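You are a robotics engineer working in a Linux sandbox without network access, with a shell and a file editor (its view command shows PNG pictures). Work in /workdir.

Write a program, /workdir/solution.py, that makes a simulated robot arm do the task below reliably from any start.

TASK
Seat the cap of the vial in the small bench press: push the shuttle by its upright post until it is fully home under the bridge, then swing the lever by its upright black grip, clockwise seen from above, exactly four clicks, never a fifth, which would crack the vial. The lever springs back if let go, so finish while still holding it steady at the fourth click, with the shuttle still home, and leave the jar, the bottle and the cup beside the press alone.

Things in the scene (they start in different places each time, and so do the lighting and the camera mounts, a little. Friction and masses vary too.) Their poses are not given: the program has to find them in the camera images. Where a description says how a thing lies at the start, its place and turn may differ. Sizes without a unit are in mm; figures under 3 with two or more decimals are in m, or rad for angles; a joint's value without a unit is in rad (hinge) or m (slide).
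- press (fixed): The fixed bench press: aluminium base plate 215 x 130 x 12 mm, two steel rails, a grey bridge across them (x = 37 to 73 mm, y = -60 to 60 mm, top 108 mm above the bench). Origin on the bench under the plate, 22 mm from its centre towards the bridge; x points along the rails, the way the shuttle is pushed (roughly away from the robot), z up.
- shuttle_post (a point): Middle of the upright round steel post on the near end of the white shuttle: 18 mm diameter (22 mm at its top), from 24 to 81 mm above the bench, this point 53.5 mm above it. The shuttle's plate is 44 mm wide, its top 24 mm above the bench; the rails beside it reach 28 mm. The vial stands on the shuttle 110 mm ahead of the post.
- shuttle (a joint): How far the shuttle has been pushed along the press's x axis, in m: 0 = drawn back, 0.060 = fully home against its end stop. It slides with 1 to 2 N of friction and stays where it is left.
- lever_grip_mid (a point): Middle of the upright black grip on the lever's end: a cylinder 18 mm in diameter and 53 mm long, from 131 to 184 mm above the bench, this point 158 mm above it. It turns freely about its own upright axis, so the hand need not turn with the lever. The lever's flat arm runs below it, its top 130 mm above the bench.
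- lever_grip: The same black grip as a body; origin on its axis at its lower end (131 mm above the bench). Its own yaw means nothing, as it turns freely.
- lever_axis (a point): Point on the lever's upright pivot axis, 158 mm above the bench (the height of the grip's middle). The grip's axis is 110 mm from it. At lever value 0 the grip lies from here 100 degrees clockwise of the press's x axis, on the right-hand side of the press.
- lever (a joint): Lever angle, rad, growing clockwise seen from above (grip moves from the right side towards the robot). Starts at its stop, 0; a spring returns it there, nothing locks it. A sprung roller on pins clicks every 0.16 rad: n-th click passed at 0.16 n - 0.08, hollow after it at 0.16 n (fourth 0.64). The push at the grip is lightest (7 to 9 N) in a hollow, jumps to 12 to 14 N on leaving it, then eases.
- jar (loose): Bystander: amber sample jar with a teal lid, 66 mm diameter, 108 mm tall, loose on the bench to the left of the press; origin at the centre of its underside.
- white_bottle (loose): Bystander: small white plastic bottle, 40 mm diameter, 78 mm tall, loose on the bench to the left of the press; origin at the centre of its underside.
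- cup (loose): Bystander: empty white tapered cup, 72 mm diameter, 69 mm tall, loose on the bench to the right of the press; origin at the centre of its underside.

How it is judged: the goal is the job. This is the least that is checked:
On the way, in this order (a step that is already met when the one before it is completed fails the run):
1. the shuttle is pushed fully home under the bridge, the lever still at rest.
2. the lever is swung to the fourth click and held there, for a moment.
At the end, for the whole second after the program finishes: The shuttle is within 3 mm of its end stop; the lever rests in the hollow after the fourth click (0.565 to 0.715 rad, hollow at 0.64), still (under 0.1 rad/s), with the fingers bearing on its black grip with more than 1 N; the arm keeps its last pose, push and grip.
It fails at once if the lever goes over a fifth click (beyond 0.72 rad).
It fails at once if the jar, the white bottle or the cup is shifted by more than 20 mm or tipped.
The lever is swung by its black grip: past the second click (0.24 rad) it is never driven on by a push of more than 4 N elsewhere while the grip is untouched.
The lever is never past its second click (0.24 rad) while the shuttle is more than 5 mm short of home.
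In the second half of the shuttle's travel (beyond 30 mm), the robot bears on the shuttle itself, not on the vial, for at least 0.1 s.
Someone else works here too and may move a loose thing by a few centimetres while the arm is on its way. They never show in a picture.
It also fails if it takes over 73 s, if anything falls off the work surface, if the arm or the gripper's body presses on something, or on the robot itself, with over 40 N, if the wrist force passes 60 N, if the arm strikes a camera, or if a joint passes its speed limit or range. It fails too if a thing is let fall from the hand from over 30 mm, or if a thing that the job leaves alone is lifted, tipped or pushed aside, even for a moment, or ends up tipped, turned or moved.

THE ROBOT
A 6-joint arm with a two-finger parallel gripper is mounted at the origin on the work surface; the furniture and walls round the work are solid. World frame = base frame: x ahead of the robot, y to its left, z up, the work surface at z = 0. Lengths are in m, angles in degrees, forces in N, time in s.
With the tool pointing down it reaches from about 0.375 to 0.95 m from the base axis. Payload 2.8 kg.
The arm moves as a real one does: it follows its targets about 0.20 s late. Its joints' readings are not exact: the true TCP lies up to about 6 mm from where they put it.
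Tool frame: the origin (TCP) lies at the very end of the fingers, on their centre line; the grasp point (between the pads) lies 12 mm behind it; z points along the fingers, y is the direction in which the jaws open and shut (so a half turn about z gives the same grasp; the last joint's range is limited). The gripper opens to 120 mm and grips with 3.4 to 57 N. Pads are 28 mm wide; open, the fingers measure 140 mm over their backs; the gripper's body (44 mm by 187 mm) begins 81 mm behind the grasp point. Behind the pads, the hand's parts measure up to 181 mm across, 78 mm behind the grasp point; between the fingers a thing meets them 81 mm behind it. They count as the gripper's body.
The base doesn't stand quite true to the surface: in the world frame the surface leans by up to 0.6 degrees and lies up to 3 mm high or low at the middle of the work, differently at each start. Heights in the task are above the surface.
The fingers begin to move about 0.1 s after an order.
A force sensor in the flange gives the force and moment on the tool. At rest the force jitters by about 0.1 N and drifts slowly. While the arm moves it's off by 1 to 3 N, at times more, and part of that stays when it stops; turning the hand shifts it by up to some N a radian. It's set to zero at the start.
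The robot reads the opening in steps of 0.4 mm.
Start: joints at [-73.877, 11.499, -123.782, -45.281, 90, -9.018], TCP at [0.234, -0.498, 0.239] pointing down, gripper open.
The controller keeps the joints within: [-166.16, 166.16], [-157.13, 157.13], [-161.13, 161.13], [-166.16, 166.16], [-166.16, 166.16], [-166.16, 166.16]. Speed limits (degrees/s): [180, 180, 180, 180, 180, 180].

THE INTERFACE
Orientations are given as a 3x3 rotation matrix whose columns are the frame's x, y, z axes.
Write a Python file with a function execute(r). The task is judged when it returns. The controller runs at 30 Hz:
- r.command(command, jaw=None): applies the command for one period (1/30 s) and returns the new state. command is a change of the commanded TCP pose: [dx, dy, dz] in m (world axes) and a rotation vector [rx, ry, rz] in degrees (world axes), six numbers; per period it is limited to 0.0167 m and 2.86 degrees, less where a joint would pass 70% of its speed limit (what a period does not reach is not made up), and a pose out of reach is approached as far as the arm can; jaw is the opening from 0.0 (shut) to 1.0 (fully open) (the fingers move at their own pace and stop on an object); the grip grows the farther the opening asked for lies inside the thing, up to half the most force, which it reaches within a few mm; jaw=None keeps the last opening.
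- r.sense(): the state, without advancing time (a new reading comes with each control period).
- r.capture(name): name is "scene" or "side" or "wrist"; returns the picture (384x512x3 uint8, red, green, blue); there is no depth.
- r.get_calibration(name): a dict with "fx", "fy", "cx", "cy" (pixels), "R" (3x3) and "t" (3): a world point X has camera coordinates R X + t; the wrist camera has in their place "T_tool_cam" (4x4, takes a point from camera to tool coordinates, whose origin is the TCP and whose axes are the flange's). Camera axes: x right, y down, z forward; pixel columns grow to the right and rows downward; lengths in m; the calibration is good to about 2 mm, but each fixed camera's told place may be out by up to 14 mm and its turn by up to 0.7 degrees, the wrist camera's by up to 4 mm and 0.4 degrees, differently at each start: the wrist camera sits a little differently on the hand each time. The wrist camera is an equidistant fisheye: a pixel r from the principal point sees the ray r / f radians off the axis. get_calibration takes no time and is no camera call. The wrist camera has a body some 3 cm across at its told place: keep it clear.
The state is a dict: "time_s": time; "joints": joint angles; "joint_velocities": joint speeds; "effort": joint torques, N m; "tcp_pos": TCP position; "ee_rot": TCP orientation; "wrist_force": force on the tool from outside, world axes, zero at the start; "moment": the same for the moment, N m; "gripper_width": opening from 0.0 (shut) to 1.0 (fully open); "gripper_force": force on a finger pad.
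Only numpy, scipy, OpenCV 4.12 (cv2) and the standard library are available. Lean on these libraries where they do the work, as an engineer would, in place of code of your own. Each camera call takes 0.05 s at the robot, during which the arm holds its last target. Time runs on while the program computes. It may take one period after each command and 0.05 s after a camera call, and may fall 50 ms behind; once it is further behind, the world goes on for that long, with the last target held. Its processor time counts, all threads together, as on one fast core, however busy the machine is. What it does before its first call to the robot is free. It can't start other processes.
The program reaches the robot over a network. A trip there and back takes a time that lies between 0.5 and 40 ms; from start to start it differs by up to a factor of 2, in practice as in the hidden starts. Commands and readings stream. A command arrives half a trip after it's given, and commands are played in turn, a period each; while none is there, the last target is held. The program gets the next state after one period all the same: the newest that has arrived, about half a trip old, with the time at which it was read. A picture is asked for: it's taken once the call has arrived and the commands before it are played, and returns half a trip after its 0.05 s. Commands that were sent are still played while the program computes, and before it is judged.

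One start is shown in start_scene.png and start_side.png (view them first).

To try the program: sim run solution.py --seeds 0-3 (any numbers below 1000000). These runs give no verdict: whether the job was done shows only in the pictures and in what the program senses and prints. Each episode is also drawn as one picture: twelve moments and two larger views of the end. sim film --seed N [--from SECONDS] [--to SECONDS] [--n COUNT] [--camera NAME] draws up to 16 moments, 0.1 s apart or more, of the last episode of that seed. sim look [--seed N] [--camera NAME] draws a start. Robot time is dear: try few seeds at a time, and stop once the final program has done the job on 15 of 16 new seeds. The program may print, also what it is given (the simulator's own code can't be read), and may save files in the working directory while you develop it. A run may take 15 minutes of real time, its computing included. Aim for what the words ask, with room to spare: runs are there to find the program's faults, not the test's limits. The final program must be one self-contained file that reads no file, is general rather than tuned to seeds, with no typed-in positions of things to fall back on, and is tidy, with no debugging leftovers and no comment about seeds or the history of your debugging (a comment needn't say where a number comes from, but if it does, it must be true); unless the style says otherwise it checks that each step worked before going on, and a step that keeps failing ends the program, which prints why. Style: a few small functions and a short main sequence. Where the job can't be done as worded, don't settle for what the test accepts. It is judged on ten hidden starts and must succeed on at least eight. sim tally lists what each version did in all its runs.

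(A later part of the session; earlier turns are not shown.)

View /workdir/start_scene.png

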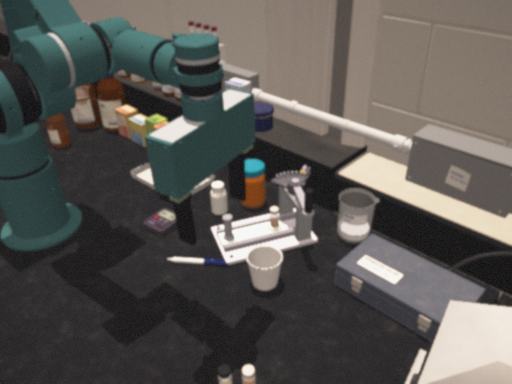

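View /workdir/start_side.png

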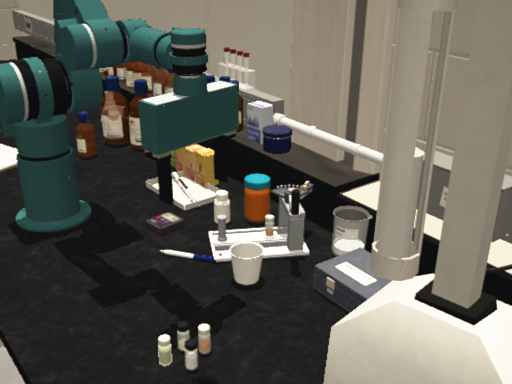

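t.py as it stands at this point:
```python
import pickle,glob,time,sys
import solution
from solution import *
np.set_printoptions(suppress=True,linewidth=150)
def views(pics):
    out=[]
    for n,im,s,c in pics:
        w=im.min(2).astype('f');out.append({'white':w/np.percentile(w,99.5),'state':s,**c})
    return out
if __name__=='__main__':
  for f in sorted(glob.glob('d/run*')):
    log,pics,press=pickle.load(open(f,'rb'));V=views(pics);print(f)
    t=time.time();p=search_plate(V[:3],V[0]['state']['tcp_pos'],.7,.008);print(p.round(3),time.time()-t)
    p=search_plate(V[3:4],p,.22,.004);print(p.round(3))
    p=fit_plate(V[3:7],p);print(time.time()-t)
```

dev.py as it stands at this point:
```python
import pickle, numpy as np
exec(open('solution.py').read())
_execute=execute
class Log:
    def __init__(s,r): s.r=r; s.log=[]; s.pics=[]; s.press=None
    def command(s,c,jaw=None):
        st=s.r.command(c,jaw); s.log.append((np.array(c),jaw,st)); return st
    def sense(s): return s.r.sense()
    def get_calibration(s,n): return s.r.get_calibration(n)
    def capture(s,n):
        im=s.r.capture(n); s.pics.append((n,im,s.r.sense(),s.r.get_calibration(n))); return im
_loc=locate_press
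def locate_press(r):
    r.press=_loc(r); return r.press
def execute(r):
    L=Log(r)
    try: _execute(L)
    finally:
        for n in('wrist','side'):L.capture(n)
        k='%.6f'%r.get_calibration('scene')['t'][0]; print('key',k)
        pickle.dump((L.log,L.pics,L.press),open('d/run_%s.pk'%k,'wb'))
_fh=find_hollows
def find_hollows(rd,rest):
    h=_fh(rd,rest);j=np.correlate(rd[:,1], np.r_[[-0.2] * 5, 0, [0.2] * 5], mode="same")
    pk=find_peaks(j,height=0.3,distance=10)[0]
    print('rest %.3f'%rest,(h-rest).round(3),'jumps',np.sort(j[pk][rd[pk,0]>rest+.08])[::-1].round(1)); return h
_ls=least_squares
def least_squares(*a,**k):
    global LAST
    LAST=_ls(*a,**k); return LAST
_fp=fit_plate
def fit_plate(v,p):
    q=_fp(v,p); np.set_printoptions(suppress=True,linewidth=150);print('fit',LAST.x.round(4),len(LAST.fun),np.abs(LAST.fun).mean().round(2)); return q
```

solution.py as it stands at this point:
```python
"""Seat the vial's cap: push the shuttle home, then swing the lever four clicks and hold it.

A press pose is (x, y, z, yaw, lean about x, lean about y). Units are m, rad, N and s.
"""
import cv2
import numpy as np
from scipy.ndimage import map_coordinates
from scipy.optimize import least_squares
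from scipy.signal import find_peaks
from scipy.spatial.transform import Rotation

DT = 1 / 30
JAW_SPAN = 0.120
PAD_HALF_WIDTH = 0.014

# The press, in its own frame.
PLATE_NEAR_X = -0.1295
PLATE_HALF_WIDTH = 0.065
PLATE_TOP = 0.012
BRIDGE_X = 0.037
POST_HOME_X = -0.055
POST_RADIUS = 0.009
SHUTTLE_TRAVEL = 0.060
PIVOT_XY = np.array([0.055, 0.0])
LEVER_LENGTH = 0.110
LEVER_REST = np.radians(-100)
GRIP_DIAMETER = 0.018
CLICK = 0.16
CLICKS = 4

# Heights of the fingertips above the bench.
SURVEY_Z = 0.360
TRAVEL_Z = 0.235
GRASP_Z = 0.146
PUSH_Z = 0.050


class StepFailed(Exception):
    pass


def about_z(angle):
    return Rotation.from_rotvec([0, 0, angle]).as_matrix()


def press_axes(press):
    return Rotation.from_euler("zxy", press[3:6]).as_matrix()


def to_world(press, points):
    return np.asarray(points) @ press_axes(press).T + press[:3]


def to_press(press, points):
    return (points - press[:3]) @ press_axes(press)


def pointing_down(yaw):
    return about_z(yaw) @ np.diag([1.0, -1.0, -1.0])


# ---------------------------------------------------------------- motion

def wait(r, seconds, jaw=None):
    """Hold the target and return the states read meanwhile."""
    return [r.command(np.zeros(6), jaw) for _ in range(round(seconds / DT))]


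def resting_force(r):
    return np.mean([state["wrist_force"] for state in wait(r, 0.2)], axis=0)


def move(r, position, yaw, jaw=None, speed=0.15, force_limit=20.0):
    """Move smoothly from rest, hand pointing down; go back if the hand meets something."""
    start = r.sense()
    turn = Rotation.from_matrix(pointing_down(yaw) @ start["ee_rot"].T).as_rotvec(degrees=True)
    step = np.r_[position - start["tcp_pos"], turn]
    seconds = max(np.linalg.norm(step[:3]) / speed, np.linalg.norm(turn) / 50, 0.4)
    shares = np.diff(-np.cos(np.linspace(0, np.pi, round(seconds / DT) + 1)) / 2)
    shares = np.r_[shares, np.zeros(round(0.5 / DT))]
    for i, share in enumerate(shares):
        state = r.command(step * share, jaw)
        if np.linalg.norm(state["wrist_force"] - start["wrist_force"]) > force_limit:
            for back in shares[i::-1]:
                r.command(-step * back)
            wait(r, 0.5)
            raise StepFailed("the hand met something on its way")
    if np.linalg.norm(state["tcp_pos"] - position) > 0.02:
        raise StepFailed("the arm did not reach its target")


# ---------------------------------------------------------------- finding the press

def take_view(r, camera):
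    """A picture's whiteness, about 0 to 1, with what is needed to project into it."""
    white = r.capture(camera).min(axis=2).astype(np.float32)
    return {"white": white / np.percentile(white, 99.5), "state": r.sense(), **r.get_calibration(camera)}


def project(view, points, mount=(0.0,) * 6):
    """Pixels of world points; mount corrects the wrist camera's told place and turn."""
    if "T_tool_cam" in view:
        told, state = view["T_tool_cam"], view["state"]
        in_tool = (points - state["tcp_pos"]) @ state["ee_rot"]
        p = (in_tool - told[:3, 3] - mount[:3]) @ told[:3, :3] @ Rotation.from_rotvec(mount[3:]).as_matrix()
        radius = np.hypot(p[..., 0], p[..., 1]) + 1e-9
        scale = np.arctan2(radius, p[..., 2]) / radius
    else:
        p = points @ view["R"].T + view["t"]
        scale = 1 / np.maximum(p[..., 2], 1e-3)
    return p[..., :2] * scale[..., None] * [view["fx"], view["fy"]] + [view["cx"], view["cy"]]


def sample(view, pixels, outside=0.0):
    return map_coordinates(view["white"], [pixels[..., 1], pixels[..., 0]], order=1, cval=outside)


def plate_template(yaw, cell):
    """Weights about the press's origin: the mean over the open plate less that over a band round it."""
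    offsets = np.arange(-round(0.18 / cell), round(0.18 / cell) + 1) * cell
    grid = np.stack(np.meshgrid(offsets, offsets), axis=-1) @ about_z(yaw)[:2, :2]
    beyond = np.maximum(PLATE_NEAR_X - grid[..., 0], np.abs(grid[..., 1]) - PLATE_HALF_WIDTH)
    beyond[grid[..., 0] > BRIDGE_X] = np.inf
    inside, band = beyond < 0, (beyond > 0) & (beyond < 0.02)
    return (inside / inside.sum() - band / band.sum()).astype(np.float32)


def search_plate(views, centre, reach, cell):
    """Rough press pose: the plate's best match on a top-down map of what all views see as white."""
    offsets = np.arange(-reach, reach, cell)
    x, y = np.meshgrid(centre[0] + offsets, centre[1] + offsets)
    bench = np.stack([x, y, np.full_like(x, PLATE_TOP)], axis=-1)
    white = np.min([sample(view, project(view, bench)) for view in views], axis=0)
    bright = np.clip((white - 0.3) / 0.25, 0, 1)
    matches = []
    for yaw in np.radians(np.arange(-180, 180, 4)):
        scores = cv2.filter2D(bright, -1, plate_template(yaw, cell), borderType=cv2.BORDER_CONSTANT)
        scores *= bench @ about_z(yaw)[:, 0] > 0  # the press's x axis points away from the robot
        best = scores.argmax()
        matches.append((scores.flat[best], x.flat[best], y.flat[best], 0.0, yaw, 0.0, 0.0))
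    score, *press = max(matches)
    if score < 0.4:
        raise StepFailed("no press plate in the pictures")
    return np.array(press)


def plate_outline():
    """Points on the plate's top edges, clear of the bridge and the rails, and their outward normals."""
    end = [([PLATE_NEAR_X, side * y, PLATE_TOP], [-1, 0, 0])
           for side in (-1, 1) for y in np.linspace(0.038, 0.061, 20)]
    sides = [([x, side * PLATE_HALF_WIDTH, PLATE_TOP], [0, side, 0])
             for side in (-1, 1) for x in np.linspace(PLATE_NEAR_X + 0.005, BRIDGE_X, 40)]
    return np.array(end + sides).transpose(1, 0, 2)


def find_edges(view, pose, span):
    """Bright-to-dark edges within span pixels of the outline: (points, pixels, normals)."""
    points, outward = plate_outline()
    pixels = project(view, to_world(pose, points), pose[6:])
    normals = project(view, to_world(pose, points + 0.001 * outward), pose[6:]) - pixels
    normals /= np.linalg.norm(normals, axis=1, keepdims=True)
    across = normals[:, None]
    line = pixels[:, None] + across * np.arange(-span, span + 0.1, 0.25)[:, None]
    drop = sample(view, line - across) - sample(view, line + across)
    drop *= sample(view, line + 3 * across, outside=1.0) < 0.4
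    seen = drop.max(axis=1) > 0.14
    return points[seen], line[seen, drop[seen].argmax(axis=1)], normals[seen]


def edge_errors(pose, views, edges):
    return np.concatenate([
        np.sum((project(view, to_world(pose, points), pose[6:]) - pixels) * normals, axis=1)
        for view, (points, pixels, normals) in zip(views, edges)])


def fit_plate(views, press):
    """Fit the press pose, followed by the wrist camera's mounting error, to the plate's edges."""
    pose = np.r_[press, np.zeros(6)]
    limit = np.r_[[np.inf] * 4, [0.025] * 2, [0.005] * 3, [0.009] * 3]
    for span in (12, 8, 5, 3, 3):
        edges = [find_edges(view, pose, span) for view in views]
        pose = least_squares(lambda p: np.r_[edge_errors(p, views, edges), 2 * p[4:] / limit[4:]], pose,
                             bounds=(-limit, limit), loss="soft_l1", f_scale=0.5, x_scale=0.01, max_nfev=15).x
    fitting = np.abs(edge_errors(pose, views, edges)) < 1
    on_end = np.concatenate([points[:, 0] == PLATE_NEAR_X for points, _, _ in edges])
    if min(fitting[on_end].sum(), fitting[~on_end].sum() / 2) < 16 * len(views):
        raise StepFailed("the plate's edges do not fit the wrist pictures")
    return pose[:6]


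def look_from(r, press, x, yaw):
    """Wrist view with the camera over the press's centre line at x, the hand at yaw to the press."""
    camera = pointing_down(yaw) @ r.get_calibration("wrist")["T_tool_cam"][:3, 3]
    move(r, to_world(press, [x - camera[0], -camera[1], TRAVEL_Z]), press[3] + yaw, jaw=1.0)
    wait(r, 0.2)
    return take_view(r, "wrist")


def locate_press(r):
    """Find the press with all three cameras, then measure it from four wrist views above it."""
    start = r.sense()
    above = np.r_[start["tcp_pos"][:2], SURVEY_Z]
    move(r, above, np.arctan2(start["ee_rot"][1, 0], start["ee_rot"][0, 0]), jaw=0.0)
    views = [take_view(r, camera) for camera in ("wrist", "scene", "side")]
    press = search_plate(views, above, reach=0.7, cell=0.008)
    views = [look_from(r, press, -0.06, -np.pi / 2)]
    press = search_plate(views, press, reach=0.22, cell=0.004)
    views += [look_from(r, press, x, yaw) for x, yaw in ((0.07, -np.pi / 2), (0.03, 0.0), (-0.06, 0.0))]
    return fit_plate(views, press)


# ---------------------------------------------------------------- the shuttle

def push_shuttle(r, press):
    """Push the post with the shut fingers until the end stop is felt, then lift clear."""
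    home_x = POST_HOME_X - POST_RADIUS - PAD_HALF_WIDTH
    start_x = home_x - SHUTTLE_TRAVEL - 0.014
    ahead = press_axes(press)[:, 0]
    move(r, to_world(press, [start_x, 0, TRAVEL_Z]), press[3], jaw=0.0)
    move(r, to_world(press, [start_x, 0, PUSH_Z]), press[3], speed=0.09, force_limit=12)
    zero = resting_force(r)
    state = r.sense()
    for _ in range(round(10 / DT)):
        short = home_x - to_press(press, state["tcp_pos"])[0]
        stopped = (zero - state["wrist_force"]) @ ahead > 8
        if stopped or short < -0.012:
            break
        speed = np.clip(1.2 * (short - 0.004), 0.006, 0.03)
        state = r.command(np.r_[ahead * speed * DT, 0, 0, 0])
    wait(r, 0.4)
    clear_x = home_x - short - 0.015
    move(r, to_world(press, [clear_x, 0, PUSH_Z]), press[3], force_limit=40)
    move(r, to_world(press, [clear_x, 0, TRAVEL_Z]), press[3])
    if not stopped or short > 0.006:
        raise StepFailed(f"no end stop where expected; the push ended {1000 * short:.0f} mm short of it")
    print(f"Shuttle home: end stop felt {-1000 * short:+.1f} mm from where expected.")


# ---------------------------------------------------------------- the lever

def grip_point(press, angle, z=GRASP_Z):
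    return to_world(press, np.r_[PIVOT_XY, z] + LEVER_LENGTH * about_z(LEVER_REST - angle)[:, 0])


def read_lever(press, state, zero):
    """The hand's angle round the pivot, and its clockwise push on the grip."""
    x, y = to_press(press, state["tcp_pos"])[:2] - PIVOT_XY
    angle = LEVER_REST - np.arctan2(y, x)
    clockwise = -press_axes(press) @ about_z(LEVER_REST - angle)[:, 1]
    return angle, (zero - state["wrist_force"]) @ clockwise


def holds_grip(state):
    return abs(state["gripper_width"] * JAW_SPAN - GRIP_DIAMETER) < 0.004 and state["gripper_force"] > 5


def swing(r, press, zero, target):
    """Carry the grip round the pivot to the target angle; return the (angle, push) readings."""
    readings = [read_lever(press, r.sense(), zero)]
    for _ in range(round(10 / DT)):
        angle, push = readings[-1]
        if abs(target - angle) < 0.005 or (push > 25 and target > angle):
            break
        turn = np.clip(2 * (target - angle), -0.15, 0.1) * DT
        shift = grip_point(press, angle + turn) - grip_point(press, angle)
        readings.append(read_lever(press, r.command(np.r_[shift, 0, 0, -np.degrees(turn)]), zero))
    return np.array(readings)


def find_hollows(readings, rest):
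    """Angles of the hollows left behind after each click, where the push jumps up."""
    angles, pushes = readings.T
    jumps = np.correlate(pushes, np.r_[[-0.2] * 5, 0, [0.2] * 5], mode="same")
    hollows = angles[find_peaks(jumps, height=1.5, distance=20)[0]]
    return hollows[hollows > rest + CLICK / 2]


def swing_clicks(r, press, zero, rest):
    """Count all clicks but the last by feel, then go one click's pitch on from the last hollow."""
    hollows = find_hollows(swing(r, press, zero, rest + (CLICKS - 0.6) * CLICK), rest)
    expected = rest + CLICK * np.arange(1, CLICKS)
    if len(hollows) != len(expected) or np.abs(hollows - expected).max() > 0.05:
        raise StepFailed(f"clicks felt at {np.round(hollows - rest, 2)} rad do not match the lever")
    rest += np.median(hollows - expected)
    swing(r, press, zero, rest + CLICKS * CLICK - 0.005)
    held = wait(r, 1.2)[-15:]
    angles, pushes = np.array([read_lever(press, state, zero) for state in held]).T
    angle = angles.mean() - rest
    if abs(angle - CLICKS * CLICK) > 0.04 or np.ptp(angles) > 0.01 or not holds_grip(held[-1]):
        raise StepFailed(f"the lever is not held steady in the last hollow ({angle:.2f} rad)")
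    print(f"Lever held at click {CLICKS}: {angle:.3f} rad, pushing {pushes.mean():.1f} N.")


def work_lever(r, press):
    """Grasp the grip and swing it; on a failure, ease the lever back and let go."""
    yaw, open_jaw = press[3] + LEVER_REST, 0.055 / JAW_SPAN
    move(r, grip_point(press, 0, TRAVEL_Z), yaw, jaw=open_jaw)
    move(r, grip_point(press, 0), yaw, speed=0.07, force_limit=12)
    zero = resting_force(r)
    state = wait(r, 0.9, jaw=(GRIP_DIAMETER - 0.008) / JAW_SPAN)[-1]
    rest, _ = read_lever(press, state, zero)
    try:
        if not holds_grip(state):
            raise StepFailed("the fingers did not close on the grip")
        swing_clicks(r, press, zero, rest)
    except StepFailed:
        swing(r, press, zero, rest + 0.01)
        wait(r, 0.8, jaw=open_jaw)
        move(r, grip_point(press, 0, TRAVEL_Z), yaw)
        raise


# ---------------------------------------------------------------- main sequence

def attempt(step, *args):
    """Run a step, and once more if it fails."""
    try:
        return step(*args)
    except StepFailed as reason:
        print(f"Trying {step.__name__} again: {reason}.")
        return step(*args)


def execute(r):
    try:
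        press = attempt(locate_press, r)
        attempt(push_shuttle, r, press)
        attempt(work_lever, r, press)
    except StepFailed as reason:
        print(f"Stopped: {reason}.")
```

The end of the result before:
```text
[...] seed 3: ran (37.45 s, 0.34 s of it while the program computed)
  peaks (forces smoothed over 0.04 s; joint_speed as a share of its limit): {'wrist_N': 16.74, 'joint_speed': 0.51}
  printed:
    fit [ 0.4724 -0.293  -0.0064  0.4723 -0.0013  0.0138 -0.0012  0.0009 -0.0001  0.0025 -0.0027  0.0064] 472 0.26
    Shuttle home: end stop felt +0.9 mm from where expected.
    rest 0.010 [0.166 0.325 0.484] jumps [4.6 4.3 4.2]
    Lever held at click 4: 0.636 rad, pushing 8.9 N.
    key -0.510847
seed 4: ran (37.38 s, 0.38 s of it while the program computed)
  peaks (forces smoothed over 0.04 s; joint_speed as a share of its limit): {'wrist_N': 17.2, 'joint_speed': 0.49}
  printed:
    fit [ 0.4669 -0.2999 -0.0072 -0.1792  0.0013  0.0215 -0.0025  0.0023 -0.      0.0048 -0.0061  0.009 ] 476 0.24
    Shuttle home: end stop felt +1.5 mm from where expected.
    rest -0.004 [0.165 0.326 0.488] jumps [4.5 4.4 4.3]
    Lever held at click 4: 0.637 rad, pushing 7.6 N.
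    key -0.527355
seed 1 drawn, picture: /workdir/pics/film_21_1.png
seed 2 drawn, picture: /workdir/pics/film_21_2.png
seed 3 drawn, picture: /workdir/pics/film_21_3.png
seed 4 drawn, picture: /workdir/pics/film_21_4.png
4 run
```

```bash
cd /workdir; cat > chk.py <<'E'
import pickle,glob,os,sys
from solution import *
from t import views
fs=sorted(glob.glob('d/run*'),key=os.path.getmtime)[-int(sys.argv[1]):]
out=[]
for f in fs:
    log,pics,press=pickle.load(open(f,'rb'));V=views(pics)
    # refit on the survey views plus the last picture, to get the mount too
    import solution
    keep={}
    ls=least_squares
    def L(*a,**k): keep['o']=ls(*a,**k);return keep['o']
    solution.least_squares=L
    fit_plate(V[3:7],press);p=keep['o'].x
    K=3;im=cv2.resize(pics[-2][1][150:360,170:430],None,fx=K,fy=K,interpolation=cv2.INTER_CUBIC)
    def dr(X,c): cv2.polylines(im,[(((project(V[-2],to_world(p,X),p[6:])-[170,150]+.5)*K-.5)*16).astype(np.int32)],False,c,1,cv2.LINE_AA,4)
    a=np.linspace(0,6.3,30)
    dr(np.c_[-.055+.011*np.cos(a),.011*np.sin(a),0*a+.081],(255,0,0))
    dr(np.array([[.03,.065,.012],[-.1295,.065,.012],[-.1295,-.065,.012],[.03,-.065,.012]]),(0,255,0))
    for an,c in((.64,(255,0,0)),(.48,(0,128,255)),(.8,(0,128,255))):
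        g=PIVOT_XY+.11*about_z(LEVER_REST-an)[:2,0]
        dr(np.c_[g[0]+.009*np.cos(a),g[1]+.009*np.sin(a),0*a+.131],c)
    out.append(cv2.resize(im,None,fx=.65,fy=.65,interpolation=cv2.INTER_AREA) if len(fs)>4 else im)
n=4 if len(fs)>4 else 2
out+=[0*out[0]]*(-len(out)%n)
cv2.imwrite('pics/a.png',np.vstack([np.hstack(out[i:i+n]) for i in range(0,len(out),n)])[...,::-1])
E
python3 chk.py 4; python3 pl.py >/dev/null; python3 chk.py 4
```

View /workdir/pics/a.png

View /workdir/pics/p.png

View /workdir/pics/film_21_2.png

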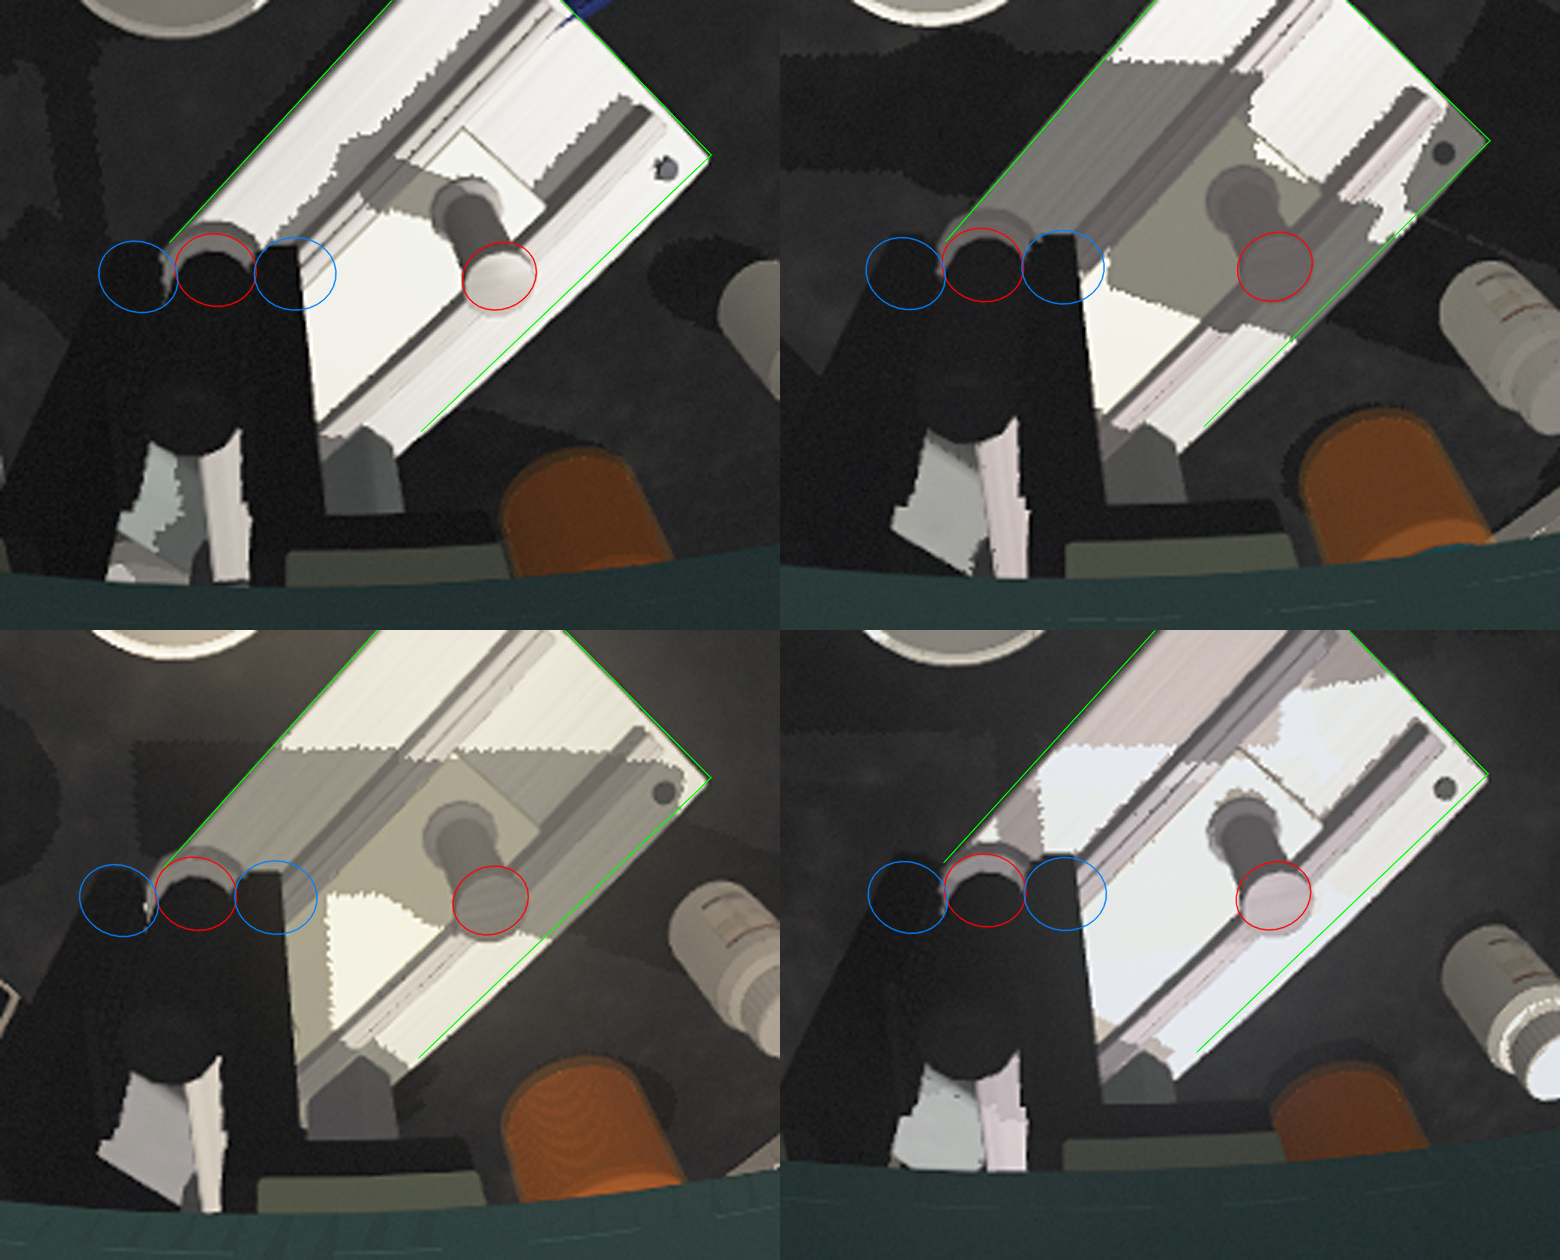

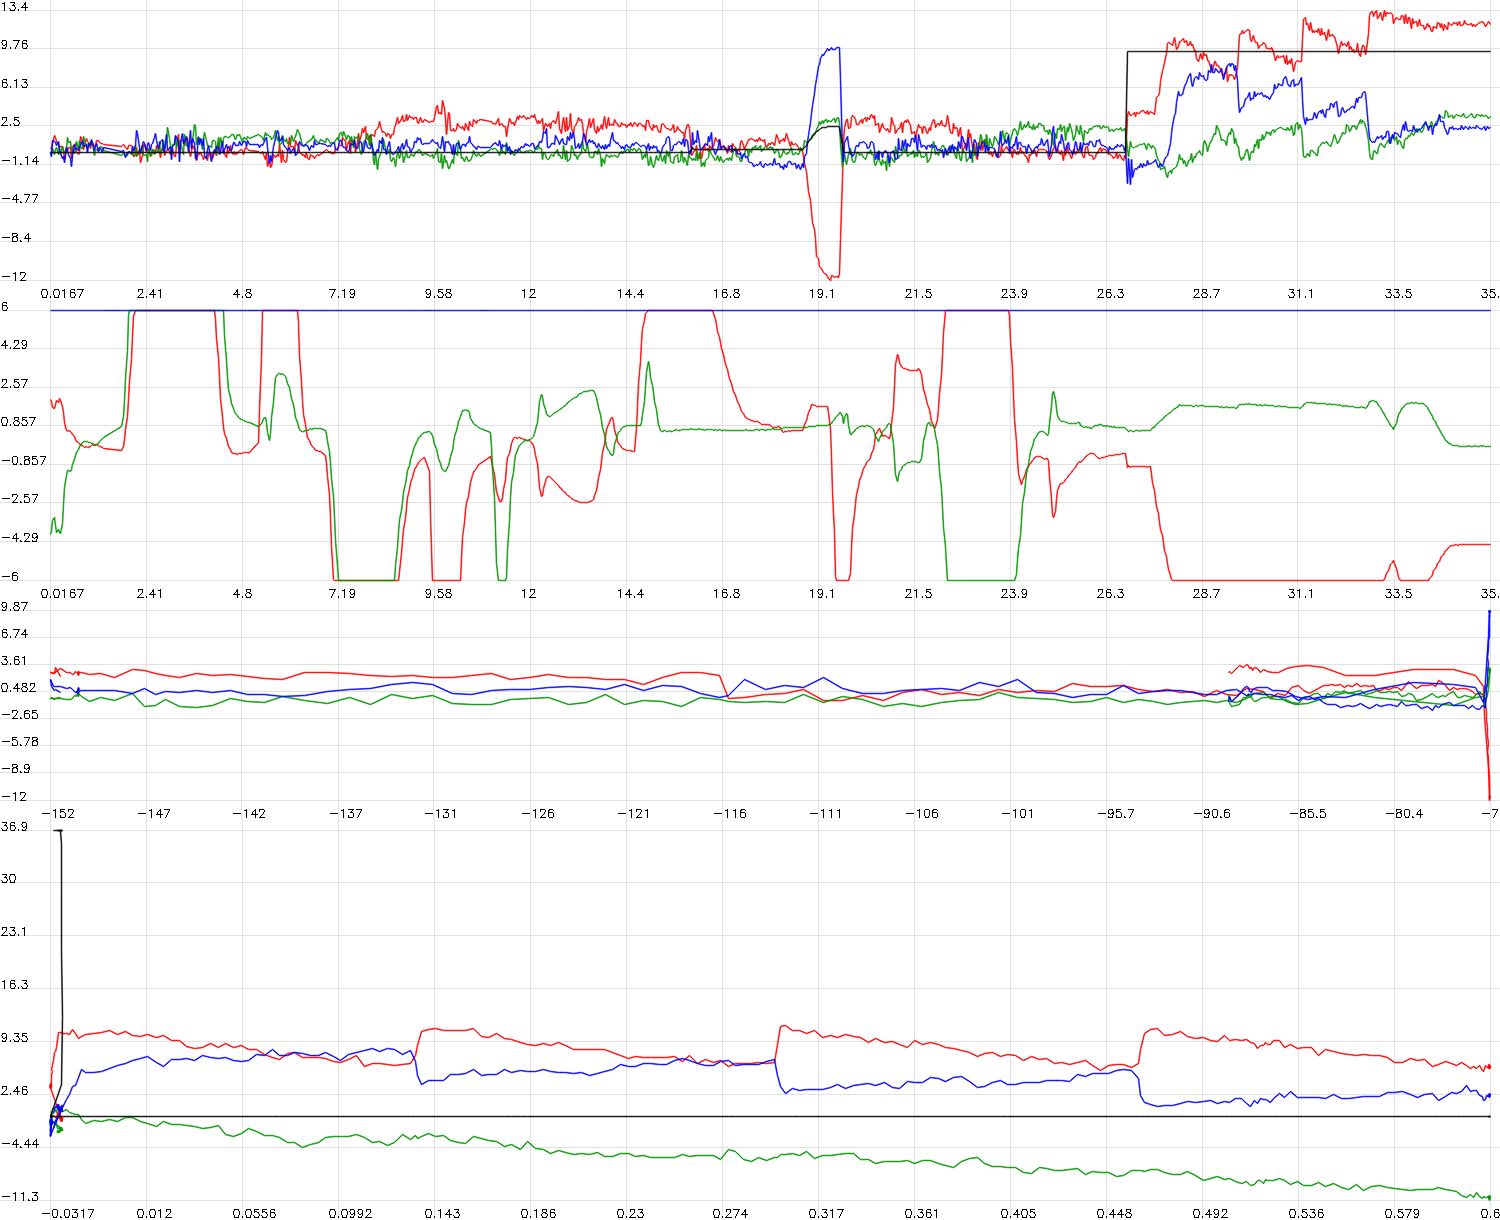

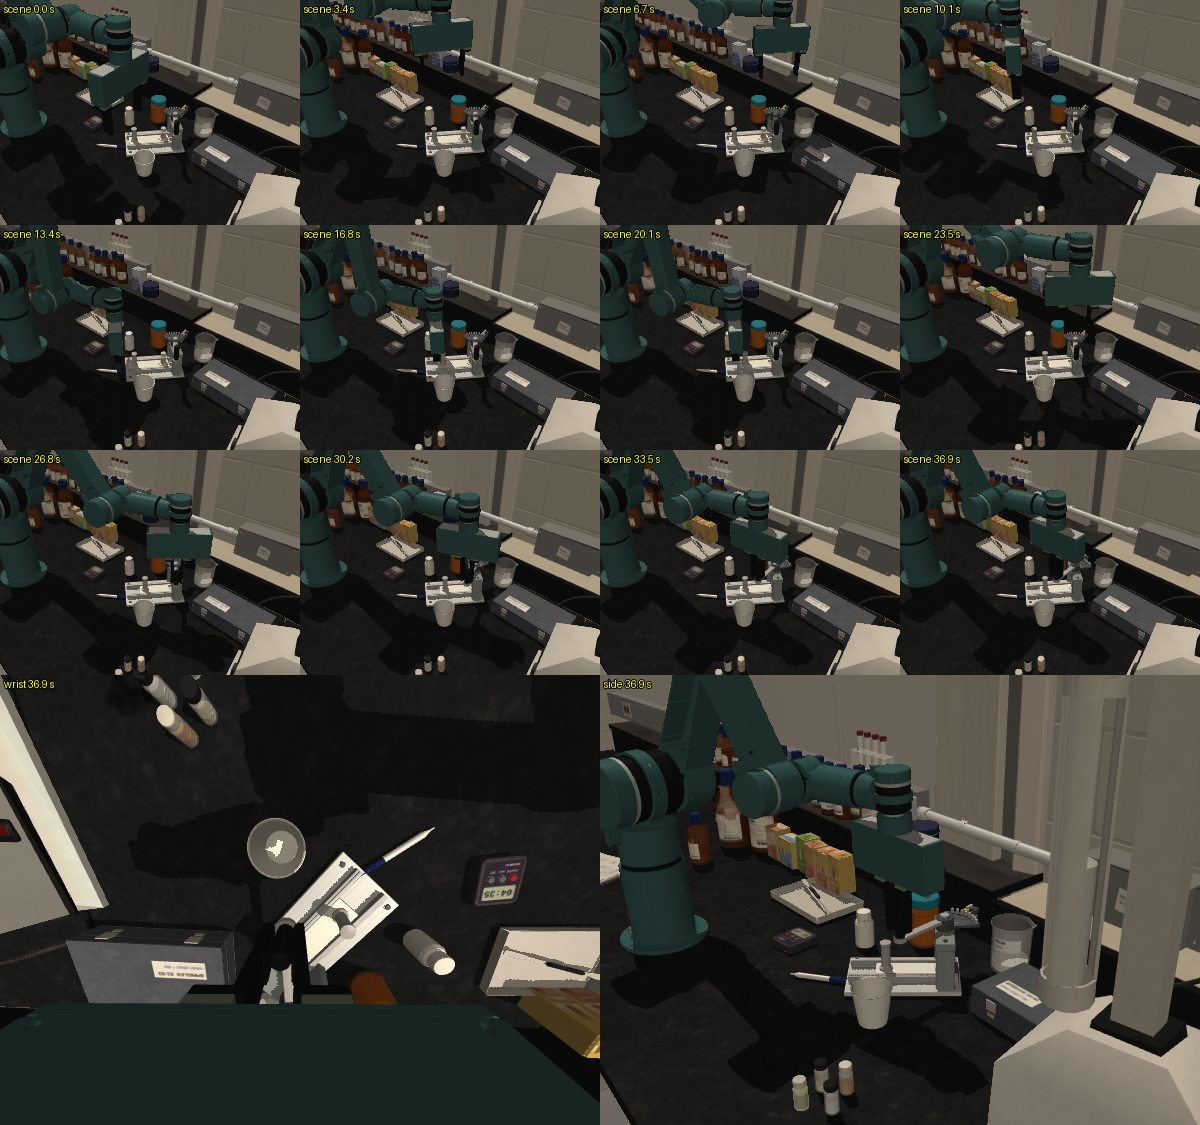

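```bash
cd /workdir; python3 - <<'E'
s=open('solution.py').read()
a=s.index('def read_lever');b=s.index('def holds_grip')
s=s[:a]+'''def read_lever(press, state, zero):
    """The hand's angle round the pivot, its clockwise push on the grip, and the outward force on it."""
    x, y = to_press(press, state["tcp_pos"])[:2] - PIVOT_XY
    angle = LEVER_REST - np.arctan2(y, x)
    outward, push, _ = (state["wrist_force"] - zero) @ lever_axes(press, angle)
    return angle, push, outward


'''+s[b:]
s=s.replace('''def grip_point(press''','''def lever_axes(press, angle):
    """World directions as columns: outward along the lever, anticlockwise, up."""
    return press_axes(press) @ about_z(LEVER_REST - angle)


def grip_point(press''',1)
s=s.replace('''    return to_world(press, np.r_[PIVOT_XY, z] + LEVER_LENGTH * about_z(LEVER_REST - angle)[:, 0])''','''    return to_world(press, np.r_[PIVOT_XY, z]) + LEVER_LENGTH * lever_axes(press, angle)[:, 0]''')
s=s.replace('''"""Carry the grip round the pivot to the target angle; return the (angle, push) readings."""''','''"""Carry the grip round to the target angle, yielding along the lever; return the readings."""''')
s=s.replace("angle, push = readings[-1]","angle, push, outward = readings[-1]")
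s=s.replace("shift = grip_point(press, angle + turn) - grip_point(press, angle)","shift = lever_axes(press, angle) @ [0.0002 * outward * DT, -LEVER_LENGTH * turn, 0]")
s=s.replace("angles, pushes = readings.T","angles, pushes, _ = readings.T").replace("angles, pushes = np.array([read","angles, pushes, _ = np.array([read").replace("rest, _ = read_lever(press, state, zero)","rest = read_lever(press, state, zero)[0]")
s=s.replace('''    score, *press = max(matches)
''','''    score, *press = max(matches)
''')
open('solution.py','w').write(s)
E
cat dev.py - > fault.py <<'E'
_fh2=find_hollows;N=[0]
def find_hollows(rd,rest):
    N[0]+=1;h=_fh2(rd,rest);return h[:2] if N[0]==1 else h
E
sim run fault.py --seeds 5; python3 pl.py; sim run dev.py --seeds 6-10
cat > sc.py <<'E'
import pickle,glob
from solution import *
from t import views
for f in sorted(glob.glob('d/run*')):
    log,pics,press=pickle.load(open(f,'rb'));V=views(pics);o=[]
    for vs,c,re,ce in((V[:3],V[0]['state']['tcp_pos'],.7,.008),(V[3:4],press,.22,.004)):
      for lo,w in((.3,.25),(.25,.2)):
        of=np.arange(-re,re,ce);x,y=np.meshgrid(c[0]+of,c[1]+of);b=np.stack([x,y,0*x+.012],-1)
        br=np.clip((np.min([sample(v,project(v,b)) for v in vs],0)-lo)/w,0,1)
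        A=np.radians(np.arange(-180,180,4))
        S=np.array([cv2.filter2D(br,-1,plate_template(a,ce),borderType=0)*(b@about_z(a)[:,0]>0) for a in A])
        near=(np.hypot(x-press[0],y-press[1])<.04)&(abs(A-press[3])<.4)[:,None,None]
        o.append('%.2f/%.2f'%(S[near].max(),S[~near].max()))
    J=np.array([l[2]['joints'] for l in log]);print(f,o,J.min(0).round(),J.max(0).round())
E
python3 sc.py
```

View /workdir/pics/p.png

```text
seed 5: ran (53.08 s, 0.31 s of it while the program computed)
  peaks (forces smoothed over 0.04 s; joint_speed as a share of its limit): {'wrist_N': 19.93, 'joint_speed': 0.48}
  printed:
    fit [ 0.4435 -0.3421 -0.0088 -0.3588  0.0136  0.0069 -0.0034 -0.0012 -0.      0.0006 -0.0003  0.0023] 474 0.21
    Shuttle home: end stop felt +2.1 mm from where expected.
    rest -0.011 [0.163 0.326 0.49 ] jumps [4.4 4.3 4. ]
    Trying work_lever again: clicks felt at [0.16 0.33] rad do not match the lever.
    rest -0.011 [0.163 0.326 0.489] jumps [4.8 4.4 3.7]
    Lever held at click 4: 0.636 rad, pushing 9.0 N.
    key -0.534463
seed 5 drawn, picture: /workdir/pics/film_22_5.png
1 run
seed 6: ran (37.26 s, 0.42 s of it while the program computed)
  peaks (forces smoothed over 0.04 s; joint_speed as a share of its limit): {'wrist_N': 16.87, 'joint_speed': 0.5}
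  printed:
    fit [ 0.4535 -0.3202 -0.0011 -0.0453  0.0008  0.0208 -0.002  -0.0001 -0.      0.0048 -0.0033  0.0085] 474 0.22
    Shuttle home: end stop felt +1.9 mm from where expected.
    rest -0.010 [0.162 0.323 0.484] jumps [4.7 4.6 4.2]
    Lever held at click 4: 0.637 rad, pushing 8.5 N.
    key -0.525113
seed 7: ran (36.85 s, 0.34 s of it while the program computed)
  peaks (forces smoothed over 0.04 s; joint_speed as a share of its limit): {'wrist_N': 15.66, 'joint_speed': 0.5}
  printed:
    fit [ 0.4272 -0.3771 -0.0051 -0.0698  0.01    0.0161 -0.0005  0.0028  0.      0.0025 -0.0068  0.009 ] 474 0.22
    Shuttle home: end stop felt +1.6 mm from where expected.
    rest -0.003 [0.165 0.325 0.485] jumps [5.4 4.7 4. ]
    Lever held at click 4: 0.638 rad, pushing 8.2 N.
    key -0.537285
seed 8: ran (37.27 s, 0.42 s of it while the program computed)
  peaks (forces smoothed over 0.04 s; joint_speed as a share of its limit): {'wrist_N': 19.62, 'joint_speed': 0.49}
  printed:
    fit [ 0.4551 -0.3287 -0.0052 -0.2714 -0.0004  0.0144  0.0002  0.0024  0.      0.0015 -0.0048  0.0005] 475 0.19
    Shuttle home: end stop felt +1.7 mm from where expected.
    rest -0.008 [0.163 0.324 0.487] jumps [5.2 4.3 4.2]
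    Lever held at click 4: 0.635 rad, pushing 6.1 N.
    key -0.556656
seed 9: ran (37.27 s, 0.39 s of it while the program computed)
  peaks (forces smoothed over 0.04 s; joint_speed as a share of its limit): {'wrist_N': 18.86, 'joint_speed': 0.51}
  printed:
    fit [ 0.4679 -0.3155 -0.0067  0.3775 -0.0039  0.025  -0.0015  0.0008 -0.     -0.0007 -0.009   0.0042] 471 0.28
    Shuttle home: end stop felt +1.5 mm from where expected.
    rest 0.001 [0.164 0.324 0.484] jumps [5.6 4.3 3.9]
    Lever held at click 4: 0.638 rad, pushing 8.3 N.
    key -0.514042
seed 10: ran (37.27 s, 0.3 s of it while the program computed)
  peaks (forces smoothed over 0.04 s; joint_speed as a share of its limit): {'wrist_N': 18.34, 'joint_speed': 0.49}
  printed:
    fit [ 0.4515 -0.3117 -0.0065 -0.2381  0.0079  0.0179  0.0006  0.0031  0.      0.0029 -0.0002  0.0074] 472 0.23
    Shuttle home: end stop felt +2.0 mm from where expected.
    rest -0.010 [0.163 0.326 0.488] jumps [4.4 4.4 4.4 0.4 0.4]
    Lever held at click 4: 0.635 rad, pushing 7.9 N.
    key -0.541097
seed 6 drawn, picture: /workdir/pics/film_27_6.png
seed 7 drawn, picture: /workdir/pics/film_27_7.png
seed 8 drawn, picture: /workdir/pics/film_27_8.png
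seed 9 drawn, picture: /workdir/pics/film_27_9.png
seed 10 drawn, picture: /workdir/pics/film_27_10.png
5 run
d/run_-0.510847.pk ['0.75/0.66', '0.82/0.80', '0.90/0.68', '0.97/0.73'] [ -74.   -4. -137.  -87.   89.  -84.] [ -28.   40. -104.  -24.   91.   67.]
d/run_-0.514042.pk ['0.79/0.72', '0.78/0.77', '0.93/0.72', '0.80/0.64'] [ -74.   -3. -137.  -86.   90.  -82.] [ -31.   40. -103.  -24.   91.   69.]
d/run_-0.520380.pk ['0.86/0.61', '0.91/0.74', '0.95/0.71', '0.98/0.73'] [ -74.   -3. -147.  -97.   90.  -37.] [ -41.   40. -107.  -24.   91.  103.]
d/run_-0.525113.pk ['0.83/0.62', '0.87/0.73', '0.92/0.75', '0.93/0.75'] [ -74.   -4. -147.  -95.   90.  -56.] [ -32.   38. -107.  -24.   91.   89.]
d/run_-0.527355.pk ['0.83/0.80', '0.84/0.86', '0.95/0.72', '0.95/0.73'] [ -74.   -5. -149.  -99.   90.  -42.] [ -30.   40. -110.  -24.   91.   99.]
d/run_-0.534463.pk ['0.76/0.68', '0.82/0.74', '0.95/0.71', '0.96/0.72'] [ -74.   -5. -150. -100.   90.  -35.] [ -36.   41. -110.  -24.   91.  104.]
d/run_-0.537285.pk ['0.82/0.73', '0.90/0.84', '0.96/0.71', '0.97/0.71'] [ -74.   -2. -143.  -92.   90.  -60.] [ -38.   40. -104.  -24.   91.   85.]
d/run_-0.540294.pk ['0.78/0.69', '0.81/0.83', '0.94/0.71', '0.81/0.64'] [ -74.   -3. -137.  -86.   90.  -79.] [ -29.   40. -102.  -24.   91.   71.]
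d/run_-0.541097.pk ['0.86/0.61', '0.86/0.75', '0.95/0.69', '0.95/0.70'] [ -74.   -6. -151. -101.   90.  -41.] [ -32.   41. -111.  -24.   90.  100.]
d/run_-0.556656.pk ['0.76/0.66', '0.82/0.77', '0.96/0.71', '0.97/0.72'] [ -74.   -5. -149.  -98.   90.  -39.] [ -34.   40. -109.  -24.   91.  102.]
```

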